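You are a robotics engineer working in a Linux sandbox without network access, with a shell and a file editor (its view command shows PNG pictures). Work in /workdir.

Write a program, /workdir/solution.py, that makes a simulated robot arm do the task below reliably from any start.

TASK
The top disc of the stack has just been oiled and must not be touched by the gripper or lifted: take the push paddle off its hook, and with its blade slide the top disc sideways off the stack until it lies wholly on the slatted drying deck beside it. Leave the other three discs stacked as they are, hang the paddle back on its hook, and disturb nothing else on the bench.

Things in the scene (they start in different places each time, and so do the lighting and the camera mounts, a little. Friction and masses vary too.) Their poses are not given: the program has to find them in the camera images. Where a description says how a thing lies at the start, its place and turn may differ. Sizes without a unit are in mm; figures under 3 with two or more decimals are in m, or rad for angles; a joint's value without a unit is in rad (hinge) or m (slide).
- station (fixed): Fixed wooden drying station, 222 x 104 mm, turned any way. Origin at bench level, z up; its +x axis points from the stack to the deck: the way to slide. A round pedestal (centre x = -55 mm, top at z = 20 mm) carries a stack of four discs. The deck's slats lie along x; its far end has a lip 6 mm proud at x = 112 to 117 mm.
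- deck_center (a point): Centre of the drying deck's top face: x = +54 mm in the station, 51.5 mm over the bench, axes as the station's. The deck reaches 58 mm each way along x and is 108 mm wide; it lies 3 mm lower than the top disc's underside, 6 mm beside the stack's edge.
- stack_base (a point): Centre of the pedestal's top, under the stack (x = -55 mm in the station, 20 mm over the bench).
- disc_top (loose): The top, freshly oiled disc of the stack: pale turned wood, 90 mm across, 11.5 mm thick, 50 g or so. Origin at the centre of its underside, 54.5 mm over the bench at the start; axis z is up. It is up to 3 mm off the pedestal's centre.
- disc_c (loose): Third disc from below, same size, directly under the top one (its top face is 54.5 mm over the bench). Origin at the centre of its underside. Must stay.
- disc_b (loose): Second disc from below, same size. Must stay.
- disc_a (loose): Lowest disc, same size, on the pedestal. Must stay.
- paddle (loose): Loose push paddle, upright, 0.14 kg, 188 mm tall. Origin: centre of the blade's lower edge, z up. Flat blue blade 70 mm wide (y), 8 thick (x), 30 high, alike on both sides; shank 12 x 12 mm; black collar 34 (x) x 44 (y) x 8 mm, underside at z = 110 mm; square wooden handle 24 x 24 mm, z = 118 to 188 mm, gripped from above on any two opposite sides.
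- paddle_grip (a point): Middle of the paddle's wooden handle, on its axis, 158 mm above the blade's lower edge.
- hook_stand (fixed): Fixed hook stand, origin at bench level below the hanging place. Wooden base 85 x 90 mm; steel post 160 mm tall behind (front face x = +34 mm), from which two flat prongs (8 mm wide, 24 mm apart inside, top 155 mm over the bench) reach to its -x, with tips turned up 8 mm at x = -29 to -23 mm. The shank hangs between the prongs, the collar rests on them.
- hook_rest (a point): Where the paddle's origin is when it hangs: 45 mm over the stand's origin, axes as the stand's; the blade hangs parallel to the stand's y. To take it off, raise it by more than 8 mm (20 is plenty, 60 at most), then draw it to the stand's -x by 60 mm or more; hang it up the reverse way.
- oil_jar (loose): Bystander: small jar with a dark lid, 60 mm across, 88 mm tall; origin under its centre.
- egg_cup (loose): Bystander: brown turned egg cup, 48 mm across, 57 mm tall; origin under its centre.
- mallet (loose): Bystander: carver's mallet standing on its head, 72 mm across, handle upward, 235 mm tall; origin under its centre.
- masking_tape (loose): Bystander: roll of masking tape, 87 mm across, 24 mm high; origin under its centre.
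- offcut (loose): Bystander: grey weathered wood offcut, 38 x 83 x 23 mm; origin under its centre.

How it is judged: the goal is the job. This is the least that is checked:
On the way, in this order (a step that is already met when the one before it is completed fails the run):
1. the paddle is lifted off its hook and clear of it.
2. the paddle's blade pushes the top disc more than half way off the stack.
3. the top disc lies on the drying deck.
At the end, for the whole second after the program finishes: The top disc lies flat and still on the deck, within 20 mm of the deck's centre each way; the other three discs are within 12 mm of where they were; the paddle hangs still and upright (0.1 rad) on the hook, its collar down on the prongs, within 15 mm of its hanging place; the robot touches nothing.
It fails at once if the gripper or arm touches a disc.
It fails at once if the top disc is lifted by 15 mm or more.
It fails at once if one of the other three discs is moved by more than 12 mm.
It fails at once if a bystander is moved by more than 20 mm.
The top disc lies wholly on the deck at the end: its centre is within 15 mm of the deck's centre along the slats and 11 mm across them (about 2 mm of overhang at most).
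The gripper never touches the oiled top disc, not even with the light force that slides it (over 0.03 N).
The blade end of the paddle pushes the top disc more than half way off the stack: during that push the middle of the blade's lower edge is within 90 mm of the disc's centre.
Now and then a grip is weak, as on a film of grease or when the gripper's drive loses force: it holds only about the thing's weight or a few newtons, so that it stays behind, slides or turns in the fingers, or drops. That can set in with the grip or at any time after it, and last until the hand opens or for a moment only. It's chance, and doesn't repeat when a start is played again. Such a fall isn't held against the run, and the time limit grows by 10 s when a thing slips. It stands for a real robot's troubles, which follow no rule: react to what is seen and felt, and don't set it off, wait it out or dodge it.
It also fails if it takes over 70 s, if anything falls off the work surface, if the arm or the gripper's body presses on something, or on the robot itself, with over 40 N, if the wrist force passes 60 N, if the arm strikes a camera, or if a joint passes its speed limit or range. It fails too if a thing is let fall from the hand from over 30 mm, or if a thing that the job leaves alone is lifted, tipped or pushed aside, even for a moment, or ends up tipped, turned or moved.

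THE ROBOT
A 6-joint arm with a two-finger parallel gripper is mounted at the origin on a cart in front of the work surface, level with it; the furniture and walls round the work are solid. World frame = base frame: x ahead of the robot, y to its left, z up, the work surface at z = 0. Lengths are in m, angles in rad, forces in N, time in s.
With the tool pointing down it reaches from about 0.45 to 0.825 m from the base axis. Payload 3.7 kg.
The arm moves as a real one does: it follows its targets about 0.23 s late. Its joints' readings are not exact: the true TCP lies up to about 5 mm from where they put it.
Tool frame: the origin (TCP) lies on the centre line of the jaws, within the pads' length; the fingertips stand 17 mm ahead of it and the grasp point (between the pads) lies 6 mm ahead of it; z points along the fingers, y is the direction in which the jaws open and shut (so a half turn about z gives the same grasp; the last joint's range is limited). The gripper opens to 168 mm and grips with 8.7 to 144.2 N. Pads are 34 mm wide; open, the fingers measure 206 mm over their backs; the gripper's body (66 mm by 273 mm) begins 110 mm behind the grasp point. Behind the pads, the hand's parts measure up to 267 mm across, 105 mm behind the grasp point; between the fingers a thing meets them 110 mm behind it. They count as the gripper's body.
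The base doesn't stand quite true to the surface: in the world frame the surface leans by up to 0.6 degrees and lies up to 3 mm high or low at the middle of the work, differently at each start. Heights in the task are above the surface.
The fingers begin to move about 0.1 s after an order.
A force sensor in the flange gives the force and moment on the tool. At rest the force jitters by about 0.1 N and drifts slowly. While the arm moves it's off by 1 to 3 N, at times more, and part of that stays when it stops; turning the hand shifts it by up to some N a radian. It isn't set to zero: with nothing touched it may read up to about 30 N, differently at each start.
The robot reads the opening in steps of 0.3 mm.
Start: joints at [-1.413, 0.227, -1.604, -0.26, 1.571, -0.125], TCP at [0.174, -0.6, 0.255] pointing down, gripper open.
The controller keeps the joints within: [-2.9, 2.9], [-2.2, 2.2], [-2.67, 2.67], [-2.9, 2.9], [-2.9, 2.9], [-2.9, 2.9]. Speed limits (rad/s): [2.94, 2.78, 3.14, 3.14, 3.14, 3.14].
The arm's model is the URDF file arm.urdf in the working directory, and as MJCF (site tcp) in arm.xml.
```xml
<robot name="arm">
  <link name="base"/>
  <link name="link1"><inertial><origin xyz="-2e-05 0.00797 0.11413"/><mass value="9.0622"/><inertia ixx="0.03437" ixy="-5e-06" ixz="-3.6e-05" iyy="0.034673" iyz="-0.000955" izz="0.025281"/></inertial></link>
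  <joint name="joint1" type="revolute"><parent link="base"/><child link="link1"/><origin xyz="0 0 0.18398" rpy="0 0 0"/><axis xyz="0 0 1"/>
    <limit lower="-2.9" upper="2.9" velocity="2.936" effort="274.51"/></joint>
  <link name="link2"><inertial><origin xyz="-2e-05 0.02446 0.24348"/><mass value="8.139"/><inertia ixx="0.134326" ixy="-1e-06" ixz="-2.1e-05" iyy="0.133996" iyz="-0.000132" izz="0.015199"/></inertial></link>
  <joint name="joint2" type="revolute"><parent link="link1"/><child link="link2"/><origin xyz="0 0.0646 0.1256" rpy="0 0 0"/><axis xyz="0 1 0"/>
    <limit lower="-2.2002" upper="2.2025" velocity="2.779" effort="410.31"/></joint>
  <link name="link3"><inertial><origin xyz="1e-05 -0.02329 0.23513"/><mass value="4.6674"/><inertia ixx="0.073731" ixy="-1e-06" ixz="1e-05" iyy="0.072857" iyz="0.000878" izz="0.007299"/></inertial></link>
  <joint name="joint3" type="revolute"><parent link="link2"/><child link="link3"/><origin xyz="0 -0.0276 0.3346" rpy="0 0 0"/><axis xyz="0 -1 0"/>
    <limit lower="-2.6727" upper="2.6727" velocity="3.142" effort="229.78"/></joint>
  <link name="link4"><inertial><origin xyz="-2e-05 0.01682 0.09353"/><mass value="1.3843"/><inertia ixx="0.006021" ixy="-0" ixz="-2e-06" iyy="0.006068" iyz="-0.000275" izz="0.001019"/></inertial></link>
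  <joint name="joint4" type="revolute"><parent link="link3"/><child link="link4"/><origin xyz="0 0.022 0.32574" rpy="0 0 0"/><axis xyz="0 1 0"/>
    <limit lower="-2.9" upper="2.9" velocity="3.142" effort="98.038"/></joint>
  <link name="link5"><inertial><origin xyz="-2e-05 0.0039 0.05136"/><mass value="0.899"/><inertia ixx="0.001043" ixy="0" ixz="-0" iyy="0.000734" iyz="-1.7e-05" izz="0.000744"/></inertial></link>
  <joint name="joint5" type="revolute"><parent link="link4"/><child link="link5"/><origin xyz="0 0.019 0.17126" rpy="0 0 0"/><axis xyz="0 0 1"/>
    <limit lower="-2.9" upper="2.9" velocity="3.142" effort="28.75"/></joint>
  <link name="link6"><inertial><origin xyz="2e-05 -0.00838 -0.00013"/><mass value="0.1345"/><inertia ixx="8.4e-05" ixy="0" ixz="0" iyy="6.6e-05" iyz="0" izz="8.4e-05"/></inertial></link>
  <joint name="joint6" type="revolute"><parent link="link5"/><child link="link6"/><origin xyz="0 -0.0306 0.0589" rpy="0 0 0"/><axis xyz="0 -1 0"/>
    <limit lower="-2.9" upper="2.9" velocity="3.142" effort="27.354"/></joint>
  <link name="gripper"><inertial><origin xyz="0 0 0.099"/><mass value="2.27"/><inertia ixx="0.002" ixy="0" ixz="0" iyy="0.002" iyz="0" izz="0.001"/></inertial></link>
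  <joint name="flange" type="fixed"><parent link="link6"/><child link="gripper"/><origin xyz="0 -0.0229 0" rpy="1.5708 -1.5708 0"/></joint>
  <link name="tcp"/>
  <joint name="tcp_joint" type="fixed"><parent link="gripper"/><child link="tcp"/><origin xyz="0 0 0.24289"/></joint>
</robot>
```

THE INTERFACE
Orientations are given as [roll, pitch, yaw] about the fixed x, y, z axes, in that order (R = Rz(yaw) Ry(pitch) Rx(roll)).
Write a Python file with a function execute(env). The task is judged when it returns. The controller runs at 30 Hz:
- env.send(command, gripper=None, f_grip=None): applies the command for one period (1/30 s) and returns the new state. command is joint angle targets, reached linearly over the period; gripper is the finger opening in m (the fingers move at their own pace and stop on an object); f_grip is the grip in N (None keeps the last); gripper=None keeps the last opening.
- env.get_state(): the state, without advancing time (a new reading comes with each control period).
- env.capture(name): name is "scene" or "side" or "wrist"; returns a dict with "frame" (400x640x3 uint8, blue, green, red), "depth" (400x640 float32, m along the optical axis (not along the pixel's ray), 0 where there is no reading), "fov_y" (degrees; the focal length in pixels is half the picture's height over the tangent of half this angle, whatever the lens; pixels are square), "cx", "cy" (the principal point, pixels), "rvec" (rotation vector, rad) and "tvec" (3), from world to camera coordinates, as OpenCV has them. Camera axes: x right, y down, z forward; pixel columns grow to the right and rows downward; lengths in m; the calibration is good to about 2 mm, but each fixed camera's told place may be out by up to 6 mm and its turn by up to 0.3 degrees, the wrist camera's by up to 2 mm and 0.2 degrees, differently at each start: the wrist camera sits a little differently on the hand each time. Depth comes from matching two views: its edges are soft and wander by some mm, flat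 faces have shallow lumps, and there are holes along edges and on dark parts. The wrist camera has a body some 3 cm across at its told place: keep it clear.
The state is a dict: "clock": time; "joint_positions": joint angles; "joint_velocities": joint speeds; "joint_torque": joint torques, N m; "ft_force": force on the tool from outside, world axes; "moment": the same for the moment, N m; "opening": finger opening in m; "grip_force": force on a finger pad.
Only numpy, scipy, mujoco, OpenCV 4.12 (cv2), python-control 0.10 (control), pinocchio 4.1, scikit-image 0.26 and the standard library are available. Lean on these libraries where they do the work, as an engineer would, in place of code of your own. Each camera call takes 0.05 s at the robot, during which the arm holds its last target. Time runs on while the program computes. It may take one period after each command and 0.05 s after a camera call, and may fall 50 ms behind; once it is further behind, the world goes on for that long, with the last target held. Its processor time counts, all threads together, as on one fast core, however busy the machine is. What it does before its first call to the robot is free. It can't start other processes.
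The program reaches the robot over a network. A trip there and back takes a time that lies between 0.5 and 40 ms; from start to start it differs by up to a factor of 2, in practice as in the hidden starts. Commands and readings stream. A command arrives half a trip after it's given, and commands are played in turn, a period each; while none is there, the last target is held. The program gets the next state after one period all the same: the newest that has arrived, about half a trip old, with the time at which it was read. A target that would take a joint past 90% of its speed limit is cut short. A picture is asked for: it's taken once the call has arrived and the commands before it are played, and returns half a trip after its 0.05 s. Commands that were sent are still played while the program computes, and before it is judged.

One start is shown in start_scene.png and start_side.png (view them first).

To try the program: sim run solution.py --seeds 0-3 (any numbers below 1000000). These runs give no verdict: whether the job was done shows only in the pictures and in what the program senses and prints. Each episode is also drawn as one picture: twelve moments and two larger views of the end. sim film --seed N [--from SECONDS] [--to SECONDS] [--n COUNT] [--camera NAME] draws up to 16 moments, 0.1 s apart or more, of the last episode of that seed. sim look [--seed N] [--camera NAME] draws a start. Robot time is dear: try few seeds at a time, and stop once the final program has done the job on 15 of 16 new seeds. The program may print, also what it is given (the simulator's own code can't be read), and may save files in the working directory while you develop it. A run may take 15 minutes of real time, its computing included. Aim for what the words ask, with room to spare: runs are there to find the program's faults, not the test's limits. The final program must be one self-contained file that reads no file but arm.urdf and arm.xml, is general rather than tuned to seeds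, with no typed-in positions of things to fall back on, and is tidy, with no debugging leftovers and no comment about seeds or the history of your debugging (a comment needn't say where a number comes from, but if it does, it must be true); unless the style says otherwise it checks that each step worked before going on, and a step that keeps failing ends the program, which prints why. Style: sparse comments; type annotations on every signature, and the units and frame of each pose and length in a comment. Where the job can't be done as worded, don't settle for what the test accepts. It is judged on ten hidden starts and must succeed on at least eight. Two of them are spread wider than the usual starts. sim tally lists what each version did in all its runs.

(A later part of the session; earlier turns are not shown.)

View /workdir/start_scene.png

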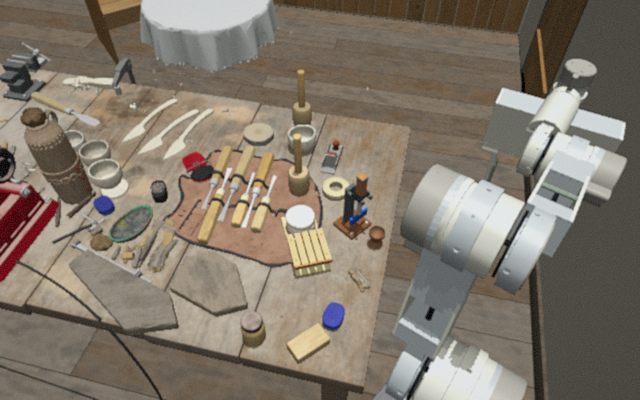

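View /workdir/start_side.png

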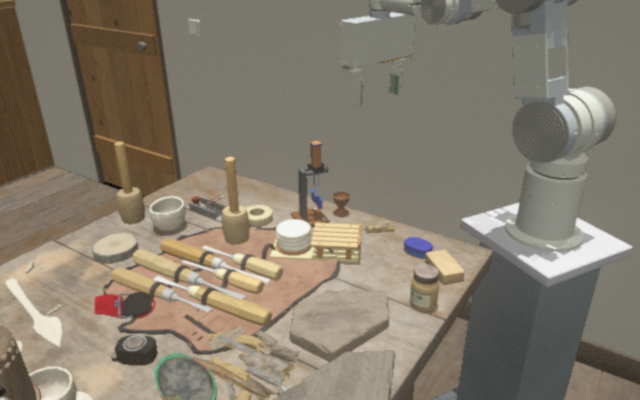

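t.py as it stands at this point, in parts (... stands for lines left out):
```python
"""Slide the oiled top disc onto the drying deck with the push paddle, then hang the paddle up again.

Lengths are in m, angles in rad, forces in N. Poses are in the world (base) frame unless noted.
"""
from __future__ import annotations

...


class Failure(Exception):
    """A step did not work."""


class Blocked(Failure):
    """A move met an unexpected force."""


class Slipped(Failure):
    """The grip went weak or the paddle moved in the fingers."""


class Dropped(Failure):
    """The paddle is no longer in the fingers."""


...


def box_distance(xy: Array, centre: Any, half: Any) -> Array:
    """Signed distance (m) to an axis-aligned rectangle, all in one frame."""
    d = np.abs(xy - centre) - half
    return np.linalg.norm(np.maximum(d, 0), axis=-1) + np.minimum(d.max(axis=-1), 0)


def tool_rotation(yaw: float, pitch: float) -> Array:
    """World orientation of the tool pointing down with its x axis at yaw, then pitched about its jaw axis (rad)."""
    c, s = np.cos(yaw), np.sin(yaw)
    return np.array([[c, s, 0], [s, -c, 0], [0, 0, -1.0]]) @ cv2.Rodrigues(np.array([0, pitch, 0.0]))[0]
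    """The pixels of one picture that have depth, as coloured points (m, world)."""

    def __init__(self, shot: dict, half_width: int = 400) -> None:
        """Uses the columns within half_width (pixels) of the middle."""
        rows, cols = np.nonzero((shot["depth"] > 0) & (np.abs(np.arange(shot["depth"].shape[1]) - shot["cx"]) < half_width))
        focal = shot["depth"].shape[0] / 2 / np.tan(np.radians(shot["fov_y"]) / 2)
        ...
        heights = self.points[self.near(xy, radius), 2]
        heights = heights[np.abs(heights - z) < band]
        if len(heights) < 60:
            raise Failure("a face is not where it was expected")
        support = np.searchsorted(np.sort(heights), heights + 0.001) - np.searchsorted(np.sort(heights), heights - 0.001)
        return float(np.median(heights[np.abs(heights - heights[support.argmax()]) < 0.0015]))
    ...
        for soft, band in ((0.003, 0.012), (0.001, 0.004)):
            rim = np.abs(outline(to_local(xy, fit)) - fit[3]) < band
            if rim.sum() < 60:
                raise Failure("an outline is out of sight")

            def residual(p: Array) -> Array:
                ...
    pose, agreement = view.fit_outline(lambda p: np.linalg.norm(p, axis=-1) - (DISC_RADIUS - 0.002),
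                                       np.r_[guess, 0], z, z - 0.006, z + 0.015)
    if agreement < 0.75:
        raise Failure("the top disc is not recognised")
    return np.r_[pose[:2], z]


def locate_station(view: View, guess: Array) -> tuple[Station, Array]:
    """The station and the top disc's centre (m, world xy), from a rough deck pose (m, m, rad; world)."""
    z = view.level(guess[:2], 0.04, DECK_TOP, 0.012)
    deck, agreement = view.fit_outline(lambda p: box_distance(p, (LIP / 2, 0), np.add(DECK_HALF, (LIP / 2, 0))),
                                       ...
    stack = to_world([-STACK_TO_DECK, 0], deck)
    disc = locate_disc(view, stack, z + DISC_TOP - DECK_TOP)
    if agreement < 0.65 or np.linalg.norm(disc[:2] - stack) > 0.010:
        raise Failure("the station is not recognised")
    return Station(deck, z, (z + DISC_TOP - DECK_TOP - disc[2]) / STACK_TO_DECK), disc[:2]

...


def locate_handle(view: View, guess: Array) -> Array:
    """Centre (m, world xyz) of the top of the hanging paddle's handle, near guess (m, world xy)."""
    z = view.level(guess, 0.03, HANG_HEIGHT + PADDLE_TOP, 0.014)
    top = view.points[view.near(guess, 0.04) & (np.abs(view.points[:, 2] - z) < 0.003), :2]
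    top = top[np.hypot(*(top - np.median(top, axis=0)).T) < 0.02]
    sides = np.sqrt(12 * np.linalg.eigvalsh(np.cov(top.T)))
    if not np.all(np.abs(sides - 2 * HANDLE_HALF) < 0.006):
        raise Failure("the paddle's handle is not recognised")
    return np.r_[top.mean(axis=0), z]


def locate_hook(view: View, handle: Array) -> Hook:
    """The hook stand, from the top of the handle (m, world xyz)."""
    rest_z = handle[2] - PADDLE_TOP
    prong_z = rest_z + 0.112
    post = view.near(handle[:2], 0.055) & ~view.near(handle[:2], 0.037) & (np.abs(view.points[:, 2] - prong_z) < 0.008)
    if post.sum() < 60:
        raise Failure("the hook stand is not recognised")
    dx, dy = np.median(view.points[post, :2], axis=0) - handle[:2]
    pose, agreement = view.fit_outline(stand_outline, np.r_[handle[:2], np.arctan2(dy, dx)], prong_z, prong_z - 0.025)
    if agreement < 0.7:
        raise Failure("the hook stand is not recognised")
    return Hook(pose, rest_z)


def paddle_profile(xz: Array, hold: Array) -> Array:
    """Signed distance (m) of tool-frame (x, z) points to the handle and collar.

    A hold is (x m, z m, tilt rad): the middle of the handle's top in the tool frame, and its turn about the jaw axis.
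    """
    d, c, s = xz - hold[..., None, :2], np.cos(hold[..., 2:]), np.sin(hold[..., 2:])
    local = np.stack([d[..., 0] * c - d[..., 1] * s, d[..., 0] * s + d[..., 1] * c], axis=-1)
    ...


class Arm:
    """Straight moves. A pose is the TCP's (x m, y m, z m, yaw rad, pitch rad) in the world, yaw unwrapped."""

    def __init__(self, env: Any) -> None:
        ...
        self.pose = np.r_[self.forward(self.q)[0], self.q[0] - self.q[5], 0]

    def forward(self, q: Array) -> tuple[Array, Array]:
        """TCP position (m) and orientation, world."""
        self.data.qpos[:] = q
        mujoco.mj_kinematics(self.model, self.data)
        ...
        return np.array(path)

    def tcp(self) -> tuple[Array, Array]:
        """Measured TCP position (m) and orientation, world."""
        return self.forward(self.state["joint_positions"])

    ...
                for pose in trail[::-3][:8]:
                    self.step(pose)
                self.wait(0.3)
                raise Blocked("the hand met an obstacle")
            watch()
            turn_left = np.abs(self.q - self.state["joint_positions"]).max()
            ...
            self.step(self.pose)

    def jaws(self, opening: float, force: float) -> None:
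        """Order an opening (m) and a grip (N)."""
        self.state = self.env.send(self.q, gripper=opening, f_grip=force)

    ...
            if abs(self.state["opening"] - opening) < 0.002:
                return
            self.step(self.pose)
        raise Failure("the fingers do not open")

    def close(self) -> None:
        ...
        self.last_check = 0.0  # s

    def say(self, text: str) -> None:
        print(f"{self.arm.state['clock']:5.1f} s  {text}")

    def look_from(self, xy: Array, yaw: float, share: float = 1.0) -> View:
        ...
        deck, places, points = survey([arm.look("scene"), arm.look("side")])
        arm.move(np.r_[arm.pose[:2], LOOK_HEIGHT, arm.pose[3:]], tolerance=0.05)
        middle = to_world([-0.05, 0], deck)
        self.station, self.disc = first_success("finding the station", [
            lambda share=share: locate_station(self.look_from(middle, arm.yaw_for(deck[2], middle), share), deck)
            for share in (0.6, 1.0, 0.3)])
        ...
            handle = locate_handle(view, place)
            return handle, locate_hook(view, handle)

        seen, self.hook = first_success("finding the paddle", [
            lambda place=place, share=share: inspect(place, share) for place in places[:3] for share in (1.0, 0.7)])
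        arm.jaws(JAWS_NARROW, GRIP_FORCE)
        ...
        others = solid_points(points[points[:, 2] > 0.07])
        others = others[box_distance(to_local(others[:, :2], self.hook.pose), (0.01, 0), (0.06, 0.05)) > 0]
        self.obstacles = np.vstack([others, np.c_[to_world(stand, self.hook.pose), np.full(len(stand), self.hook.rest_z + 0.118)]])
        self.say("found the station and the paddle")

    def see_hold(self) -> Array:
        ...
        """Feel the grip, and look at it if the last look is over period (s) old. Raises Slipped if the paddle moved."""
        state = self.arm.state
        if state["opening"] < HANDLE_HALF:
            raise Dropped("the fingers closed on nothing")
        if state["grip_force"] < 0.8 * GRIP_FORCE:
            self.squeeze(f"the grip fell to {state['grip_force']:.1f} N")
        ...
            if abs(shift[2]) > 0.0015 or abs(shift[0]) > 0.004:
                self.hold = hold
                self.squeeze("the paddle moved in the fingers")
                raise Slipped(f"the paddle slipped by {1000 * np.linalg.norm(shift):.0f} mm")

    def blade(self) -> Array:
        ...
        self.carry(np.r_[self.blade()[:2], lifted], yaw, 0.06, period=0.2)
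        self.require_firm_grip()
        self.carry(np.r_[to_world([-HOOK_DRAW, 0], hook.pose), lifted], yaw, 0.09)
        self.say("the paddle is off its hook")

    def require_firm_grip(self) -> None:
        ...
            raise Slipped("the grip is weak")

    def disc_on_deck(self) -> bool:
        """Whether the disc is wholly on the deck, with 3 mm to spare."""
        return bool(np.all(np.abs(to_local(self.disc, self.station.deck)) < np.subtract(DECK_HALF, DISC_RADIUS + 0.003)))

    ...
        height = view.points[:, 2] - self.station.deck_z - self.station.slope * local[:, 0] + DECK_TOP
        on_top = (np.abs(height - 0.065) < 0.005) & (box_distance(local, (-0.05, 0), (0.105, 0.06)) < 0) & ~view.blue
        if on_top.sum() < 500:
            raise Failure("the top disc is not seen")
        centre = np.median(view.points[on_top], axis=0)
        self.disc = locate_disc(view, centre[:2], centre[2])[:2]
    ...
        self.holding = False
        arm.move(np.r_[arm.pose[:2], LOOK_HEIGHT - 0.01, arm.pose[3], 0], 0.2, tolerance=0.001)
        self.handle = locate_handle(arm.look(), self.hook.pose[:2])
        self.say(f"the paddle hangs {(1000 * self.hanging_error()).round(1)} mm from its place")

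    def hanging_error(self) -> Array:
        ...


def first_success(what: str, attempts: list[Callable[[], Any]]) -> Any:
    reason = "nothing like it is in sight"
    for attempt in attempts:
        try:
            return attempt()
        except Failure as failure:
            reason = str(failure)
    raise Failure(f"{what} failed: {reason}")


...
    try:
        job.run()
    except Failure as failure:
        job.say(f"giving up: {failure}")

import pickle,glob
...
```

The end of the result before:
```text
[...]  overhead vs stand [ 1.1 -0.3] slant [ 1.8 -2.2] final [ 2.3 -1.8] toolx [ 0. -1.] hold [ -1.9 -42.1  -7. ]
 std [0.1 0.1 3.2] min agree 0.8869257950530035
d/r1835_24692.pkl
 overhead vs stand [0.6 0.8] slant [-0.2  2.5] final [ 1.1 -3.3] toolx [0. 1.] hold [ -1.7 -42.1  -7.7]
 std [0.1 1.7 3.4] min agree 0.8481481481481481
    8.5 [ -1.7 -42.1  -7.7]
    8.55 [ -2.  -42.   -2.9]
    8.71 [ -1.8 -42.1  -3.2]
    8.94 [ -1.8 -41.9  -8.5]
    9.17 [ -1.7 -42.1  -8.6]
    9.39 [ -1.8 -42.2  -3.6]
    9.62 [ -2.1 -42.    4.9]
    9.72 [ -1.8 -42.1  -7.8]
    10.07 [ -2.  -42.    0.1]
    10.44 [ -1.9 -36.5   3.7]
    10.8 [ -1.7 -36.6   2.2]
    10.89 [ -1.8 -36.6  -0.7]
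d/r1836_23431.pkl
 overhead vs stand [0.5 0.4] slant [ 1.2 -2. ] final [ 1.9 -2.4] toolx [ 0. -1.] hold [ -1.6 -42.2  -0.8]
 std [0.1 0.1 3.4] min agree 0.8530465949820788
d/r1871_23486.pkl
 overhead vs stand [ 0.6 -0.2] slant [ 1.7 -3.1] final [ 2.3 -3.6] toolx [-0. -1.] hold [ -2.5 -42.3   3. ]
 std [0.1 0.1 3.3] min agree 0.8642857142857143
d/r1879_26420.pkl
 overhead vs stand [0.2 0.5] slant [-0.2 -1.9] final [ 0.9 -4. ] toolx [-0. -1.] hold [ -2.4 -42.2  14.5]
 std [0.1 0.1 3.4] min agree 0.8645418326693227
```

```bash
cd /workdir; cat > solution.py <<'E'
"""Slide the oiled top disc onto the drying deck with the push paddle, then hang the paddle up again.

Lengths are in m, angles in rad, forces in N. "World" is the robot's base frame.
"""
from __future__ import annotations

from collections import Counter
from dataclasses import dataclass
from functools import partial
from typing import Any, Callable, Iterable, Iterator

import cv2
import mujoco
import numpy as np
from scipy import ndimage, optimize, spatial

Array = np.ndarray
DT = 1 / 30  # s

# Heights over the bench, m.
DISC_TOP, DECK_TOP, JAR_TOP, HANG_HEIGHT = 0.066, 0.0515, 0.088, 0.045
PUSH_HEIGHT = 0.058  # blade edge: over the third disc (0.0545), under the top of the landed disc (0.063)

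# Station: m, deck frame.
DISC_RADIUS, STACK_X, LIP = 0.045, -0.109, 0.005
DECK_HALF = (0.058, 0.054)

# Paddle: m, paddle frame.
PADDLE_TOP, COLLAR_HEIGHT, HOLD_HEIGHT = 0.188, 0.110, 0.143
HANDLE_HALF, BLADE_HALF, BLADE_HALF_THICKNESS = 0.012, 0.035, 0.004

HOOK_LIFT, HOOK_DRAW = 0.035, 0.070  # m, stand frame: up, then along -x
LOOK_HEIGHT = 0.29  # m, world: TCP of the empty hand, clear of the mallet
MARGIN = 0.02  # m, between the carried paddle and obstacles
JAWS_OPEN = 0.056  # m
GRIP_FORCE, SQUEEZE_FORCE = 50.0, 130.0  # N
JOINT_SPEED = 1.05  # rad/s, mean over a move
MAX_TRIES = 8  # of any one step


class Failure(Exception):
    """A step did not work."""


class Blocked(Failure):
    """A move met an unexpected force."""


class Slipped(Failure):
    """The grip went weak or the paddle moved in the fingers."""


class Dropped(Failure):
    """The paddle is no longer in the fingers."""


def first_success(what: str, attempts: Iterable[Callable[[], Any]]) -> Any:
    reason = "nothing like it is in sight"
    for attempt in attempts:
        try:
            return attempt()
        except Blocked:
            raise
        except Failure as failure:
            reason = str(failure)
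    raise Failure(f"{what} failed: {reason}")


def rot2(yaw: float) -> Array:
    return np.array([[np.cos(yaw), -np.sin(yaw)], [np.sin(yaw), np.cos(yaw)]])


def to_local(xy: Array, pose: Array) -> Array:
    """World xy (m) in the frame of a planar pose (x m, y m, yaw rad; world)."""
    return (xy - pose[:2]) @ rot2(pose[2])


def to_world(xy: Array | list[float], pose: Array) -> Array:
    """World xy (m) of a local xy (m) in the frame of a planar pose (x m, y m, yaw rad; world)."""
    return np.asarray(xy) @ rot2(pose[2]).T + pose[:2]


def tool_rotation(yaw: float, pitch: float) -> Array:
    """World orientation of the tool pointing down with its x axis at yaw, then pitched about its jaw axis (rad)."""
    c, s = np.cos(yaw), np.sin(yaw)
    return np.array([[c, s, 0], [s, -c, 0], [0, 0, -1.0]]) @ cv2.Rodrigues(np.array([0, pitch, 0.0]))[0]


def box_distance(xy: Array, centre: tuple[float, float], half: tuple[float, float]) -> Array:
    """Signed distance (m) to an axis-aligned rectangle, all in one frame."""
    d = np.abs(xy - centre) - half
    return np.linalg.norm(np.maximum(d, 0), axis=-1) + np.minimum(d.max(axis=-1), 0)


def disc_outline(xy: Array) -> Array:
    """Signed distance (m) to a disc's top face, which looks 2 mm smaller than its rim; disc frame."""
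    return np.linalg.norm(xy, axis=-1) - (DISC_RADIUS - 0.002)


def deck_outline(xy: Array) -> Array:
    """Signed distance (m) to the deck with its lip; deck frame."""
    return box_distance(xy, (LIP / 2, 0), (DECK_HALF[0] + LIP / 2, DECK_HALF[1]))


def stand_outline(xy: Array) -> Array:
    """Signed distance (m) to the post, prongs and collar seen from above; stand frame."""
    folded = np.c_[xy[:, 0], np.abs(xy[:, 1])]
    return np.minimum.reduce([box_distance(folded, (0.041, 0), (0.007, 0.020)),
                              box_distance(folded, (0.0095, 0.016), (0.0385, 0.004)),
                              box_distance(folded, (0, 0), (0.017, 0.022))])


def paddle_profile(xz: Array, hold: Array) -> Array:
    """Signed distance (m) of tool-frame (x, z) points to the handle and collar.

    A hold is (x m, z m, tilt rad) in the tool frame: the middle of the handle's top, and its turn about the jaw axis.
    """
    d, c, s = xz - hold[..., None, :2], np.cos(hold[..., 2:]), np.sin(hold[..., 2:])
    local = np.stack([d[..., 0] * c - d[..., 1] * s, d[..., 0] * s + d[..., 1] * c], axis=-1)
    return np.minimum(box_distance(local, (0, 0.035), (HANDLE_HALF, 0.035)),
                      box_distance(local, (0, 0.074), (0.022, 0.004)))


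def axis_in_tool(hold: Array, height: float = 0.0) -> Array:
    """Point (m, tool frame) of the paddle's axis at a height (m) over the blade's lower edge."""
    length = PADDLE_TOP - height
    return np.array([hold[0] + length * np.sin(hold[2]), 0, hold[1] + length * np.cos(hold[2])])


class View:
    """The pixels of one picture that have depth, as points (m, world)."""

    def __init__(self, shot: dict, half_width: float = np.inf) -> None:
        """Uses the columns within half_width (pixels) of the middle."""
        depth = shot["depth"]
        rows, cols = np.nonzero((depth > 0) & (np.abs(np.arange(depth.shape[1]) - shot["cx"]) < half_width))
        focal = depth.shape[0] / 2 / np.tan(np.radians(shot["fov_y"]) / 2)
        self.rotation = cv2.Rodrigues(np.asarray(shot["rvec"], float))[0]  # world to camera
        self.eye = -np.asarray(shot["tvec"]) @ self.rotation  # m, world
        self.rays = np.c_[(cols - shot["cx"]) / focal, (rows - shot["cy"]) / focal, np.ones(len(rows))] @ self.rotation
        self.points = self.eye + self.rays * depth[rows, cols, None]
        b, g, r = shot["frame"][rows, cols].astype(float).T
        self.blue = (b > 1.4 * r + 8) & (b > 1.15 * g + 5)

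    def levelled(self) -> Array:
        """The points (m) as world x, world y and height over the fitted bench plane."""
        design, z = np.c_[self.points[:, :2], np.ones(len(self.points))], self.points[:, 2]
        low = np.flatnonzero((np.abs(z) < 0.025) & self.near(np.zeros(2), 0.95))[::7]
        plane = np.array([0, 0, np.percentile(z[low], 35)])
        for band in (0.010, 0.007, 0.005, 0.004, 0.003):
            on = low[np.abs(design[low] @ plane - z[low]) < band]
            plane = np.linalg.lstsq(design[on], z[on], rcond=None)[0]
        return np.c_[self.points[:, :2], z - design @ plane]

    def near(self, xy: Array, radius: float) -> Array:
        """Mask of the points within radius (m) of the vertical through xy (m, world)."""
        return np.hypot(*(self.points[:, :2] - xy).T) < radius

    def level(self, xy: Array, radius: float, z: float, band: float) -> float:
        """Height (m, world) of the flat face expected at z +- band within radius of xy (m, world)."""
        heights = np.sort(self.points[self.near(xy, radius) & (np.abs(self.points[:, 2] - z) < band), 2])
        if len(heights) < 60:
            raise Failure("a face is not where it was expected")
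        support = np.searchsorted(heights, heights + 0.001) - np.searchsorted(heights, heights - 0.001)
        return float(np.median(heights[np.abs(heights - heights[support.argmax()]) < 0.0015]))

    def fit_outline(self, outline: Callable[[Array], Array], guess: Array, z: float, floor: float,
                    ceiling: float = np.inf) -> tuple[Array, float]:
        """Planar pose (m, m, rad; world) of an outline at height z, and the share of its rim's pixels that agree.

        Pixels higher than floor count as inside, those higher than ceiling are ignored (m, world).
        """
        xy = self.eye[:2] + self.rays[:, :2] * ((z - self.eye[2]) / self.rays[:, 2:])
        keep = (np.hypot(*(xy - guess[:2]).T) < 0.11) & (self.points[:, 2] < ceiling)
        xy, inside = xy[keep], self.points[keep, 2] > floor
        fit = np.r_[guess, 0.0]  # the last entry (m) is how far the soft depth edge lies outside the true one

        def residual(p: Array) -> Array:
            misfit = 0.5 - 0.5 * np.tanh((outline(to_local(xy[rim], p)) - p[3]) / softness) - inside[rim]
            return np.r_[misfit, p[2] - guess[2]]  # the last term pins the yaw of a round outline

        for softness, band in ((0.003, 0.012), (0.001, 0.004)):
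            rim = np.abs(outline(to_local(xy, fit)) - fit[3]) < band
            if rim.sum() < 60:
                raise Failure("an outline is out of sight")
            fit = optimize.least_squares(residual, fit, x_scale=[0.001, 0.001, 0.02, 0.001], ftol=1e-4, max_nfev=20).x
        return fit[:3], float(np.mean(np.abs(residual(fit)) < 0.6)) if abs(fit[3]) < 0.005 else 0.0


@dataclass
class Station:
    deck: Array  # deck centre (x m, y m, yaw rad), world
    deck_z: float  # m, world
    slope: float  # world dz per m along the slats

    def bench_z(self, xy: Array) -> Array:
        """World z (m) of the bench at world xy (m) near the station."""
        return self.deck_z - DECK_TOP + self.slope * to_local(xy, self.deck)[..., 0]


@dataclass
class Hook:
    pose: Array  # stand origin (x m, y m, yaw rad), world
    rest_z: float  # blade edge of the hanging paddle, m, world


class Survey:
    """Rough places from far views. Points are world x, world y and height over the bench (m)."""

    CELL, CORNER = 0.005, np.array([0.0, -1.0])  # m, world: grid pitch and origin

    def __init__(self, views: list[View]) -> None:
        points = np.vstack([view.levelled() for view in views])
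        reach = np.hypot(points[:, 0], points[:, 1])
        keep = (reach > 0.25) & (reach < 0.98) & (points[:, 0] > 0) & (points[:, 2] > 0.01) & (points[:, 2] < 0.26)
        self.points, self.blue = points[keep], np.concatenate([view.blue for view in views])[keep]
        self.cells = ((self.points[:, :2] - self.CORNER) / self.CELL).astype(int)

    def between(self, low: float, high: float) -> Array:
        """Mask of the points between two heights (m) over the bench."""
        return (self.points[:, 2] > low) & (self.points[:, 2] < high)

    def grid(self, mask: Array) -> Array:
        grid = np.zeros((200, 400), np.float32)
        grid[tuple(self.cells[mask].T)] = 1
        return grid

    def deck(self) -> Array:
        """Deck pose (m, m, rad; world) at which disc and deck, each at its own height, match best."""
        layers = [self.grid(self.between(z - 0.007, z + 0.007)) for z in (DISC_TOP, DECK_TOP)]
        offsets = np.moveaxis(np.mgrid[-36:37, -36:37], 0, -1) * self.CELL
        best, deck = -np.inf, np.zeros(3)
        for yaw in np.arange(0, 2 * np.pi, np.pi / 18):
            local = offsets @ rot2(yaw)
            distances = disc_outline(local - [STACK_X, 0]), deck_outline(local)
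            ring = np.abs(np.minimum(*distances) - 0.01) < 0.01
            score = sum(cv2.filter2D(layer, -1, ((d < 0) / np.sum(d < 0) - ring / ring.sum()).astype(np.float32))
                        for layer, d in zip(layers, distances))
            peak = np.unravel_index(score.argmax(), score.shape)
            if score[peak] > best:
                best, deck = score[peak], np.r_[self.CORNER + (np.array(peak) + 0.5) * self.CELL, yaw]
        return deck

    def handles(self) -> list[Array]:
        """Places (m, world xy) of things as tall as the hanging paddle, the one with most blue beneath it first."""
        tall = self.between(0.19, 0.245)
        labels = ndimage.label(ndimage.binary_dilation(self.grid(tall), iterations=2))[0][tuple(self.cells[tall].T)]
        places = [np.median(self.points[tall][labels == label, :2], axis=0)
                  for label, count in Counter(labels).items() if count >= 15]

        def count_near(mask: Array, xy: Array) -> int:
            return int(np.sum(np.hypot(*(self.points[mask, :2] - xy).T) < 0.05))

        standing = [xy for xy in places if count_near(self.between(0, 0.17), xy) > 30]
        return sorted(standing, key=partial(count_near, self.blue & self.between(0.035, 0.085)), reverse=True)

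    def obstacles(self) -> Array:
        """The higher points, thinned, without the strays that depth edges leave in mid-air."""
        points = self.points[self.between(0.07, np.inf)]
        points = points[spatial.cKDTree(points).query_ball_point(points, 0.008, return_length=True) >= 8]
        return points[np.unique(np.round(points / self.CELL), axis=0, return_index=True)[1]]


def locate_disc(view: View, guess: Array) -> Array:
    """Centre (m, world xyz) of the disc's top face, expected near guess (m, world xyz)."""
    z = view.level(guess[:2], 0.03, guess[2], 0.005)
    pose, agreement = view.fit_outline(disc_outline, np.r_[guess[:2], 0], z, z - 0.006, z + 0.015)
    if agreement < 0.75:
        raise Failure("the top disc is not recognised")
    return np.r_[pose[:2], z]


def locate_moved_disc(view: View, station: Station) -> Array:
    """Centre (m, world xy) of the top disc, anywhere from the stack to the deck's far end."""
    xy, z = view.points[:, :2], view.points[:, 2]
    on_top = ((np.abs(z - station.bench_z(xy) - 0.065) < 0.005)
              & (box_distance(to_local(xy, station.deck), (-0.05, 0), (0.105, 0.06)) < 0))
    if on_top.sum() < 500:
        raise Failure("the top disc is not seen")
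    return locate_disc(view, np.median(view.points[on_top], axis=0))[:2]


def locate_station(view: View, guess: Array) -> tuple[Station, Array]:
    """The station and the top disc's centre (m, world xy), from a rough deck pose (m, m, rad; world)."""
    z = view.level(guess[:2], 0.04, DECK_TOP, 0.012)
    deck, agreement = view.fit_outline(deck_outline, guess, z, z - 0.012, z + 0.009)
    expected = np.r_[to_world([STACK_X, 0], deck), z + DISC_TOP - DECK_TOP]
    disc = locate_disc(view, expected)
    if agreement < 0.65 or np.linalg.norm(disc - expected) > 0.010:
        raise Failure("the station is not recognised")
    return Station(deck, z, (disc[2] - expected[2]) / STACK_X), disc[:2]


def locate_handle(view: View, guess: Array) -> Array:
    """Centre (m, world xyz) of the top of the hanging paddle's handle, near guess (m, world xy)."""
    z = view.level(guess, 0.03, HANG_HEIGHT + PADDLE_TOP, 0.016)
    top = view.points[view.near(guess, 0.04) & (np.abs(view.points[:, 2] - z) < 0.003), :2]
    top = top[np.hypot(*(top - np.median(top, axis=0)).T) < 0.02]
    if len(top) < 100 or np.any(np.abs(np.sqrt(12 * np.linalg.eigvalsh(np.cov(top.T))) - 2 * HANDLE_HALF) > 0.007):
        raise Failure("the paddle's handle is not recognised")
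    return np.r_[top.mean(axis=0), z]


def locate_hook(view: View, handle: Array) -> Hook:
    """The hook stand, from the top of the handle (m, world xyz)."""
    rest_z = handle[2] - PADDLE_TOP
    prong_z = rest_z + COLLAR_HEIGHT + 0.002
    post = view.near(handle[:2], 0.055) & ~view.near(handle[:2], 0.037) & (np.abs(view.points[:, 2] - prong_z) < 0.008)
    if post.sum() < 60:
        raise Failure("the hook stand's post is not seen")
    dx, dy = np.median(view.points[post, :2], axis=0) - handle[:2]
    pose, agreement = view.fit_outline(stand_outline, np.r_[handle[:2], np.arctan2(dy, dx)], prong_z, prong_z - 0.025)
    if agreement < 0.7:
        raise Failure("the hook stand is not recognised")
    return Hook(pose, rest_z)


def measure_hold(points: Array, last: Array) -> Array | None:
    """The hold (see paddle_profile) that fits the points (m, tool frame) between the jaws, if there is one."""
    xz = points[np.all(np.abs(points) < (0.05, 0.006, 0.08), axis=1)][:, ::2]
    if len(xz) < 150:
        return None
    xz = xz[::max(1, len(xz) // 250)]

    def refine(start: Array) -> tuple[Array, float]:
        hold = optimize.least_squares(partial(paddle_profile, xz), start, loss="cauchy", f_scale=0.0007,
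                                      x_scale=[0.001, 0.001, 0.02], ftol=1e-4, max_nfev=15).x
        return hold, float(np.mean(np.abs(paddle_profile(xz, hold)) < 0.0012))

    hold, agreement = refine(last)
    if agreement < 0.8:
        grid = np.mgrid[-0.03:0.031:0.006, -0.066:0.019:0.006, -0.6:0.61:0.15].reshape(3, -1).T
        other, other_agreement = refine(grid[np.minimum(np.abs(paddle_profile(xz[::4], grid)), 0.005).sum(1).argmin()])
        if other_agreement > agreement:
            hold, agreement = other, other_agreement
    return hold if agreement > 0.5 else None


class Arm:
    """Straight moves. A pose is the TCP's (x m, y m, z m, yaw rad, pitch rad) in the world, yaw unwrapped."""

    def __init__(self, env: Any) -> None:
        self.model = mujoco.MjModel.from_xml_path("arm.xml")
        self.data = mujoco.MjData(self.model)
        self.env = env
        self.state = env.get_state()
        self.q = np.array(self.state["joint_positions"], float)
        self.pose = np.r_[self.forward(self.q)[0], self.q[0] - self.q[5], 0]

    def forward(self, q: Array) -> tuple[Array, Array]:
        """TCP position (m) and orientation, world."""
        self.data.qpos[:] = q
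        mujoco.mj_kinematics(self.model, self.data)
        site = self.data.site("tcp")
        return site.xpos.copy(), site.xmat.reshape(3, 3).copy()

    def inverse(self, pose: Array, start: Array) -> Array:
        """Joint angles (rad) for a pose, near the angles start."""
        q, jacobian, rotation = start.copy(), np.zeros((6, 6)), tool_rotation(*pose[3:])
        for _ in range(40):
            p, r = self.forward(q)
            error = np.r_[pose[:3] - p, spatial.transform.Rotation.from_matrix(rotation @ r.T).as_rotvec()]
            if np.abs(error).max() < 2e-5:
                if np.all(np.abs(q) < self.model.jnt_range[:, 1] - 0.03):
                    return q
                break
            mujoco.mj_comPos(self.model, self.data)
            mujoco.mj_jacSite(self.model, self.data, jacobian[:3], jacobian[3:], self.data.site("tcp").id)
            step = jacobian.T @ np.linalg.solve(jacobian @ jacobian.T + 1e-5 * np.eye(6), error)
            q += step * min(1.0, 0.3 / np.abs(step).max())
        raise Failure(f"the pose {pose.round(3)} is out of reach")

    def joint_time(self, goal: Array, pieces: int = 6) -> float:
        """Time (s) that the joints need for the line to the goal pose. Raises Failure if it leaves their reach."""
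        path = [self.q]
        for pose in np.linspace(self.pose, goal, pieces + 1)[1:]:
            path.append(self.inverse(pose, path[-1]))
        return float(np.abs(np.diff(path, axis=0)).max() * pieces / JOINT_SPEED)

    def tcp(self) -> tuple[Array, Array]:
        """Measured TCP position (m) and orientation, world."""
        return self.forward(self.state["joint_positions"])

    def step(self, pose: Array) -> None:
        self.q = self.inverse(pose, self.q)
        self.pose = np.array(pose)
        self.state = self.env.send(self.q)

    def wait(self, duration: float) -> None:
        for _ in range(round(duration / DT)):
            self.step(self.pose)

    def move(self, goal: Array, speed: float = 0.35, max_force: float = 25.0, tolerance: float = 0.001,
             watch: Callable[[], None] | None = None) -> None:
        """Minimum-jerk line at a mean speed (m/s) or less, until the TCP is within tolerance (m) of the goal pose.

        Backs off and raises Blocked if the force changes by max_force (N). Calls watch once a period.
        """
        start, change, force = self.pose, goal - self.pose, np.array(self.state["ft_force"])
        cruise = np.linalg.norm(change[:3]) / speed
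        duration = max(0.1, cruise, np.sqrt(0.8 * cruise), self.joint_time(goal))
        trail = []
        for t in np.arange(DT, duration + 1.5, DT) / duration:
            u = min(t, 1.0)
            self.step(start + change * u ** 3 * (10 - 15 * u + 6 * u * u))
            trail.append(self.pose)
            if np.linalg.norm(self.state["ft_force"] - force) > max_force:
                for pose in trail[::-1][:14]:
                    self.step(pose)
                self.wait(0.3)
                raise Blocked("the hand met an obstacle")
            if watch:
                watch()
            turn_left = np.abs(self.q - self.state["joint_positions"]).max()
            if t >= 1 and np.linalg.norm(self.tcp()[0] - goal[:3]) < tolerance and turn_left < 8 * tolerance:
                return

    def touch_down(self, travel: float) -> bool:
        """Creep down by travel (m) at most. True if something stopped it."""
        force, floor = self.state["ft_force"][2], self.pose[2] - travel
        while self.pose[2] > floor:
            self.step(self.pose - [0, 0, 0.008 * DT, 0, 0])
            if self.state["ft_force"][2] - force > 2.5:
                self.step(np.r_[self.pose[:2], self.tcp()[0][2], self.pose[3:]])
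                return True
        return False

    def jaws(self, opening: float, force: float) -> None:
        """Order an opening (m) and a grip (N)."""
        self.state = self.env.send(self.q, gripper=opening, f_grip=force)

    def open(self) -> None:
        self.jaws(JAWS_OPEN, GRIP_FORCE)
        for _ in range(45):
            if abs(self.state["opening"] - JAWS_OPEN) < 0.002:
                return
            self.step(self.pose)
        raise Failure("the fingers do not open")

    def look(self, camera: str = "wrist") -> View:
        return View(self.env.capture(camera))

    def yaw_for(self, heading: float, xy: Array) -> float:
        """The tool yaw nearest the present one that puts the jaws along heading (rad, world) at xy (m, world)."""
        neutral = np.arctan2(xy[1], xy[0]) - 0.14  # the last joint is near zero at this yaw
        options = (heading + np.pi / 2 - neutral) % np.pi + np.pi * np.arange(-1, 1)
        options = neutral + options[np.abs(options) < 2.4]
        return float(options[np.abs(options - self.pose[3]).argmin()])


class Job:
    """The task, step by step. A blade place is the middle of the blade's lower edge (m, world)."""

    station: Station
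    disc: Array | None  # centre of the top disc, m, world xy; None from a push until it is seen again
    hook: Hook
    hook_yaw: float  # rad, world: of the tool at the hook; always the same, so that camera errors cancel
    handle: Array  # top of the hanging paddle's handle, m, world xyz
    obstacles: Array  # points, m, world
    hold: Array  # see paddle_profile
    back: Array  # unit vector against the last push, world xy

    def __init__(self, env: Any) -> None:
        self.arm = Arm(env)
        position, rotation = self.arm.tcp()
        view = self.arm.look()
        self.camera_offset = (view.eye - position) @ rotation  # m, tool frame
        self.camera_rotation = view.rotation @ rotation  # tool to camera
        self.holding = self.doubtful = self.hook_gauged = False
        self.last_look = 0.0  # s

    def say(self, text: str) -> None:
        print(f"{self.arm.state['clock']:5.1f} s  {text}")

    def look_from(self, xy: Array, yaw: float, share: float) -> View:
        """With the empty hand, look down on xy (m, world) from the camera (share 1), the TCP (0) or in between."""
        offset = (tool_rotation(yaw, 0) @ self.camera_offset)[:2]
        self.arm.move(np.r_[xy - share * offset, LOOK_HEIGHT, yaw, 0])
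        return self.arm.look()

    def look_at_station(self, deck: Array, share: float) -> View:
        """Look down on the station whose deck is at a pose (m, m, rad; world)."""
        middle = to_world([STACK_X / 2, 0], deck)
        return self.look_from(middle, self.arm.yaw_for(deck[2], middle), share)

    def see_handle(self) -> None:
        self.handle = locate_handle(self.look_from(self.handle[:2], self.hook_yaw, 0), self.handle[:2])

    def find_things(self) -> None:
        arm = self.arm
        survey = Survey([arm.look("scene"), arm.look("side")])
        deck = survey.deck()
        arm.move(np.r_[arm.pose[:2], LOOK_HEIGHT, arm.pose[3:]], tolerance=0.05)

        def try_station(share: float) -> None:
            self.station, self.disc = locate_station(self.look_at_station(deck, share), deck)

        def try_hook(place: Array, share: float) -> None:
            view = self.look_from(place, arm.yaw_for(np.arctan2(place[1], place[0]), place), share)
            self.handle = locate_handle(view, place)
            self.hook = locate_hook(view, self.handle)

        def hook_attempts() -> Iterator[Callable[[], None]]:
            yield from (partial(try_hook, place, 1.0) for place in survey.handles()[:2])
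            second = Survey([self.look_at_station(deck, 0.6), arm.look("scene"), arm.look("side")])
            yield from (partial(try_hook, place, 0.8) for place in second.handles()[:3])

        first_success("finding the station", (partial(try_station, share) for share in (0.6, 1.0, 0.3)))
        first_success("finding the paddle", hook_attempts())
        self.hook_yaw = arm.yaw_for(self.hook.pose[2], self.handle)
        arm.jaws(JAWS_OPEN, GRIP_FORCE)

        # The survey shows the paddle on its stand, so the bare stand's top (m, stand frame) replaces those points.
        others = survey.obstacles() + [0, 0, self.station.deck_z - DECK_TOP]
        others = others[box_distance(to_local(others[:, :2], self.hook.pose), (0.01, 0), (0.06, 0.05)) > 0]
        stand = to_world(np.mgrid[-0.029:0.049:0.007, -0.02:0.021:0.01].reshape(2, -1).T, self.hook.pose)
        self.obstacles = np.vstack([others, np.c_[stand, np.full(len(stand), self.hook.rest_z + COLLAR_HEIGHT + 0.008)]])
        self.say("found the station and the paddle")

    def see_hold(self) -> Array:
        for _ in range(3):
            if self.arm.state["opening"] < HANDLE_HALF:
                raise Dropped("the fingers closed on nothing")
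            view = View(self.arm.env.capture("wrist"), half_width=60)
            points = (view.points - view.eye) @ view.rotation.T @ self.camera_rotation + self.camera_offset
            self.last_look = self.arm.state["clock"]
            hold = measure_hold(points, self.hold)
            if hold is not None:
                return hold
            self.arm.wait(0.2)
        raise Failure("the paddle is not seen between the fingers")

    def check_grip(self, period: float = 0.0) -> None:
        """Feel the grip, and look at it every period (s). A grip already in doubt is allowed a little more slip."""
        state = self.arm.state
        if state["opening"] < HANDLE_HALF:
            raise Dropped("the fingers closed on nothing")
        if not self.doubtful and state["grip_force"] < 0.8 * GRIP_FORCE:
            raise Slipped(f"the grip fell to {state['grip_force']:.0f} N")
        if state["clock"] - self.last_look >= period:
            shift = np.abs(axis_in_tool(self.see_hold()) - axis_in_tool(self.hold))  # m, tool frame
            if shift[0] > 0.005 or shift[2] > (0.006 if self.doubtful else 0.0015):
                raise Slipped(f"the paddle slipped by {1000 * np.linalg.norm(shift):.0f} mm")

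    def paddle(self, height: float = 0.0) -> Array:
        """Point (m, world) of the held paddle's axis at a height (m) over the blade's lower edge."""
        return self.arm.pose[:3] + tool_rotation(*self.arm.pose[3:]) @ axis_in_tool(self.hold, height)

    def carry(self, blade: Array, yaw: float, speed: float, max_force: float = 12.0, tolerance: float = 0.002,
              period: float = 0.35) -> None:
        """Bring the paddle, upright, to a blade place with the tool at yaw (rad, world), watching the grip."""
        position = blade - tool_rotation(yaw, -self.hold[2]) @ axis_in_tool(self.hold)
        self.arm.move(np.r_[position, yaw, -self.hold[2]], speed, max_force, tolerance, partial(self.check_grip, period))

    def clear_height(self, route: list[Array]) -> float:
        """Lowest blade height (m, world) that clears everything on a route of tool (x m, y m, yaw rad; world)."""
        height = self.station.deck_z - DECK_TOP + JAR_TOP
        for pose in np.vstack([np.linspace(a, b, 20) for a, b in zip(route, route[1:])]):
            x, y = np.abs(to_local(self.obstacles[:, :2], pose)).T
            paddle = (x < BLADE_HALF + MARGIN) & (y < 0.008 + MARGIN)
            fingers = (x < 0.02 + MARGIN) & (y < 0.035 + MARGIN)
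            height = max(self.obstacles[paddle, 2].max(initial=height),
                         self.obstacles[fingers, 2].max(initial=0) - COLLAR_HEIGHT)
        return height + MARGIN

    def travel(self, xy: Array, yaw: float) -> None:
        """Carry the paddle to above xy (m, world), low, and round the hook stand if that keeps it lower."""
        start, goal = np.r_[self.paddle()[:2], self.arm.pose[3]], np.r_[xy, yaw]
        detours = [np.r_[to_world([-HOOK_DRAW, side], self.hook.pose), self.hook_yaw] for side in (-0.09, 0.09)]
        routes = [[start, goal]] + [[start, via, goal] for via in detours if np.hypot(*via[:2]) > 0.33]
        heights = np.array([self.clear_height(route) for route in routes])
        lengths = np.array([np.hypot(*np.diff(route, axis=0).T[:2]).sum() + 0.1 * len(route) for route in routes])
        best = (heights + 0.25 * lengths).argmin()
        height = self.paddle()[2]
        if height < heights[best] - 0.004:
            height = heights[best]
            self.carry(np.r_[start[:2], height], start[2], 0.12, tolerance=0.008)
        for pose in routes[best][1:]:
            self.carry(np.r_[pose[:2], height], pose[2], 0.22, 25.0, tolerance=0.003 if pose is goal else 0.02)

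    def grip(self, blade: Array, yaw: float) -> None:
        """Lower the open fingers over the upright paddle at a blade place, and close them."""
        self.arm.move(np.r_[blade + [0, 0, HOLD_HEIGHT], yaw, 0], 0.14, 12.0, tolerance=0.0006)
        self.arm.jaws(0.0, GRIP_FORCE)
        self.hold, self.holding, self.doubtful = np.array([0, HOLD_HEIGHT - PADDLE_TOP, 0]), True, False
        self.arm.wait(0.7)
        self.hold = self.see_hold()

    def take_paddle(self) -> None:
        hook = self.hook
        overhead = self.handle
        self.see_handle()
        self.grip(self.handle - [0, 0, PADDLE_TOP], self.hook_yaw)
        if not self.hook_gauged:  # refer the stand to the hand, through the paddle that hangs in it
            hook.pose[:2] += self.paddle(COLLAR_HEIGHT)[:2] - overhead[:2]
            self.hook_gauged = True
        self.check_grip()
        lifted = hook.rest_z + HOOK_LIFT
        self.carry(np.r_[self.paddle()[:2], lifted], self.hook_yaw, 0.06, period=0.2)
        self.check_grip()
        self.carry(np.r_[to_world([-HOOK_DRAW, 0], hook.pose), lifted], self.hook_yaw, 0.09)
        self.say("the paddle is off its hook")

    def push_disc(self) -> None:
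        """Push the disc from where it lies to the deck's centre."""
        station, disc = self.station, self.disc
        self.back = (disc - station.deck[:2]) / np.linalg.norm(disc - station.deck[:2])
        yaw = self.arm.yaw_for(np.arctan2(self.back[1], self.back[0]), disc)

        def behind(centre: Array, gap: float) -> Array:
            """Blade place a gap (m) behind a disc at centre (m, world xy)."""
            xy = centre + self.back * (DISC_RADIUS + BLADE_HALF_THICKNESS + gap)
            return np.r_[xy, station.bench_z(xy) + PUSH_HEIGHT]

        start = behind(disc, 0.011)
        self.travel(start[:2], yaw)
        self.carry(start, yaw, 0.1, tolerance=0.0005)
        self.check_grip()
        self.disc = None
        self.carry(behind(station.deck[:2], -0.001), yaw, 0.04, tolerance=0.0005, period=0.2)

    def check_disc(self) -> None:
        if self.holding:
            yaw, blade = self.arm.pose[3], self.paddle()
            xy, bench = blade[:2] + 0.005 * self.back, self.station.bench_z(blade[:2])
            self.carry(np.r_[xy, max(blade[2], bench + PUSH_HEIGHT + 0.002)], yaw, 0.05, tolerance=0.005)
            self.carry(np.r_[xy, bench + JAR_TOP + MARGIN], yaw, 0.1, tolerance=0.001)
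            view = self.arm.look()
        else:
            view = self.look_at_station(self.station.deck, 1.0)
        self.disc = locate_moved_disc(view, self.station)
        self.say(f"the disc is at {(1000 * to_local(self.disc, self.station.deck)).round(1)} mm from the deck's centre")

    def disc_on_deck(self) -> bool:
        """Whether the disc is wholly on the deck, with 3 mm to spare."""
        room = np.subtract(DECK_HALF, DISC_RADIUS + 0.003)
        return bool(np.all(np.abs(to_local(self.disc, self.station.deck)) < room))

    def hang_paddle(self) -> None:
        """Bring the paddle to the hook from wherever it is, set it down and let go."""
        hook, yaw = self.hook, self.hook_yaw
        x, y = to_local(self.paddle(COLLAR_HEIGHT)[:2], hook.pose)  # m, stand frame
        if not (-HOOK_DRAW - 0.005 < x < 0.02 and abs(y) < 0.012 and abs(yaw - self.arm.pose[3]) < 0.05):
            self.travel(to_world([-HOOK_DRAW, 0], hook.pose), yaw)
            x = -HOOK_DRAW
        if x < -0.05:  # the collar is still in front of the prongs' tips
            self.carry(np.r_[to_world([x, 0], hook.pose), hook.rest_z + HOOK_LIFT], yaw, 0.12)
            self.check_grip()
        place = to_world([0.001, 0], hook.pose)
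        if x < -0.005:
            self.carry(np.r_[place, self.paddle()[2]], yaw, 0.08)
        self.hold = self.see_hold()
        self.carry(np.r_[place, min(self.paddle()[2], hook.rest_z + 0.002)], yaw, 0.07, tolerance=0.0005)
        self.arm.touch_down(0.006)
        self.let_go()
        self.say(f"the paddle hangs {(1000 * self.hanging_error()).round(1)} mm from its place")

    def let_go(self) -> None:
        """Open the hand, rise, and see that the paddle is on the hook."""
        self.arm.open()
        self.holding = False
        self.arm.move(np.r_[self.arm.pose[:2], max(self.arm.pose[2], LOOK_HEIGHT), self.arm.pose[3], 0], 0.2,
                      tolerance=0.01)
        first_success("finding the paddle on its hook", [self.see_handle] * 2)

    def hanging_error(self) -> Array:
        """How far the hanging paddle is from its proper place (m, stand frame)."""
        return np.r_[to_local(self.handle[:2], self.hook.pose), self.handle[2] - PADDLE_TOP - self.hook.rest_z]

    def stand_paddle(self) -> bool:
        """Stand the blade on the stack or deck just under it, or on what it has slid down to. True if it stands."""
        deck, blade = self.station.deck, self.paddle()
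        x, y = to_local(blade[:2], deck)  # m, deck frame
        height = blade[2] - self.station.bench_z(blade[:2])  # m over the bench
        if abs(y) < 0.025 and STACK_X - 0.034 < x < 0.05 and DECK_TOP - 0.002 < height < DISC_TOP + 0.003:
            if STACK_X + 0.034 < x < -0.052:  # over the gap between stack and deck
                self.carry(np.r_[to_world([-0.051, y], deck), blade[2]], self.arm.pose[3], 0.04)
            travel = height - DECK_TOP + 0.005
        elif height < 0.03:
            travel = 0.006
        else:
            return False
        touched = self.arm.touch_down(travel)
        self.arm.wait(0.2)
        before, self.hold = self.hold, self.see_hold()
        return touched or self.hold[1] < before[1] - 0.0015

    def renew_grip(self) -> None:
        """Put the paddle on the nearest support: open and close there, or else leave it on the hook."""
        self.arm.wait(0.15)
        self.hold = self.see_hold()
        if not self.stand_paddle():
            self.hang_paddle()
            return
        self.arm.open()
        self.hold = self.see_hold()
        self.grip(self.paddle(), self.arm.pose[3])
        self.check_grip()
        self.say("gripped anew where the paddle stood")

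    def next_step(self) -> Callable[[], None] | None:
        if self.holding and self.doubtful:
            return self.renew_grip
        if self.disc is None:
            return self.check_disc
        if self.holding:
            return self.hang_paddle if self.disc_on_deck() else self.push_disc
        hangs_well = np.all(np.abs(self.hanging_error()) < (0.010, 0.008, 0.003))
        return None if self.disc_on_deck() and hangs_well else self.take_paddle

    def run(self) -> None:
        self.find_things()
        tries: Counter[str] = Counter()
        while (step := self.next_step()) is not None:
            tries[step.__name__] += 1
            if tries[step.__name__] > MAX_TRIES:
                raise Failure(f"{step.__name__} did not work in {MAX_TRIES} tries")
            try:
                step()
            except (Slipped, Blocked) as trouble:
                self.say(str(trouble))
                if self.holding:
                    self.doubtful = True
                    self.arm.jaws(0.0, SQUEEZE_FORCE)
            except Dropped as trouble:
                self.say(f"the paddle is lost: {trouble}")
                self.let_go()
        self.say("done")


def execute(env: Any) -> None:
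    job = Job(env)
    try:
        job.run()
    except Failure as failure:
        job.say(f"giving up: {failure}")
E
cat > inj.py <<'E'

# test harness: lets the paddle loose at a chosen moment, until the program opens the hand
class Inj:
    def __init__(s,env,job): s.e=env;s.job=job;s.on=False;s.done=False;s.g=None
    def get_state(s): return s.e.get_state()
    def capture(s,n): return s.e.capture(n)
    def send(s,q,gripper=None,f_grip=None):
        j=s.job[0]
        if j and j.holding and not s.done and s.when(j): s.on=s.done=True;print('INJECT',j.arm.state['clock'])
        if gripper is not None and gripper>.04: s.on=False
        if s.on: gripper=.0255
        return s.e.send(q,gripper=gripper,f_grip=f_grip)
def execute(env):
    box=[None];e=Inj(env,box);job=Job(e);box[0]=job
    import os,glob
    for k in range(99):
        try: open(f'd/lock{k}','x').close();break
        except FileExistsError: pass
    px=lambda j:to_local(j.paddle()[:2],j.station.deck)[0]
    e.when=[lambda j:j.disc is None and px(j)>-.115, lambda j:j.disc is None and px(j)>-.068,
            lambda j:to_local(j.paddle()[:2],j.hook.pose)[0]<-.03, lambda j:j.paddle()[2]>j.hook.rest_z+.02][k%4];print('case',k%4)
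    try: job.run()
    except Failure as f: job.say(f'giving up {f}')
E
rm -f d/lock*; cat solution.py inj.py > t.py; sim run t.py --seeds 15-18; sim tally | tail -2
```

```text
seed 15: ran (37.28 s, 0.43 s of it while the program computed)
  peaks (forces smoothed over 0.04 s; joint_speed as a share of its limit): {'wrist_N': 6.8, 'joint_speed': 0.58}
  printed:
    case 3
      4.9 s  found the station and the paddle
    INJECT 9.3583
      9.6 s  the grip fell to 0 N
     12.5 s  the paddle hangs [ 2.5 -1.3  0.3] mm from its place
     17.6 s  the paddle is off its hook
     28.1 s  the disc is at [-2.2 -0.1] mm from the deck's centre
     35.9 s  the paddle hangs [ 3.1 -2.1  0.3] mm from its place
     35.9 s  done
seed 16: ran (13.37 s, 0.72 s of it while the program computed)
  peaks (forces smoothed over 0.04 s; joint_speed as a share of its limit): {'wrist_N': 5.24, 'joint_speed': 0.58}
  printed:
    case 2
      5.4 s  found the station and the paddle
    INJECT 10.3833
     10.5 s  the grip fell to 0 N
     11.0 s  the paddle slipped by 6 mm
     12.1 s  giving up the paddle is not seen between the fingers
seed 17: ran (32.12 s, 0.68 s of it while the program computed)
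  peaks (forces smoothed over 0.04 s; joint_speed as a share of its limit): {'wrist_N': 8.94, 'joint_speed': 0.58}
  printed:
    case 1
      5.2 s  found the station and the paddle
     10.9 s  the paddle is off its hook
    INJECT 17.7667
     17.9 s  the grip fell to 0 N
     21.1 s  gripped anew where the paddle stood
     22.9 s  the disc is at [6.7 0.1] mm from the deck's centre
     30.8 s  the paddle hangs [ 1.8 -2.8  0.2] mm from its place
     30.8 s  done
seed 18: ran (38.98 s, 0.88 s of it while the program computed)
  peaks (forces smoothed over 0.04 s; joint_speed as a share of its limit): {'wrist_N': 7.03, 'joint_speed': 0.58}
  printed:
    case 0
      5.6 s  found the station and the paddle
     11.4 s  the paddle is off its hook
    INJECT 19.0333
     19.2 s  the grip fell to 0 N
     21.7 s  gripped anew where the paddle stood
     23.4 s  the disc is at [-16.8   0.7] mm from the deck's centre
     28.4 s  the disc is at [-1.1 -0.5] mm from the deck's centre
     37.6 s  the paddle hangs [ 1.4 -2.2 -0. ] mm from its place
     37.6 s  done
seed 15 drawn, picture: /workdir/pics/film_25_15.png
seed 16 drawn, picture: /workdir/pics/film_25_16.png
seed 17 drawn, picture: /workdir/pics/film_25_17.png
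seed 18 drawn, picture: /workdir/pics/film_25_18.png
4 run
version 8, t.py: 4 runs, on seeds 15-18; peak wrist force 9 N, highest fall 858 mm, largest shift of a thing to be left alone 4 mm
The program as it stands hasn't run.
```

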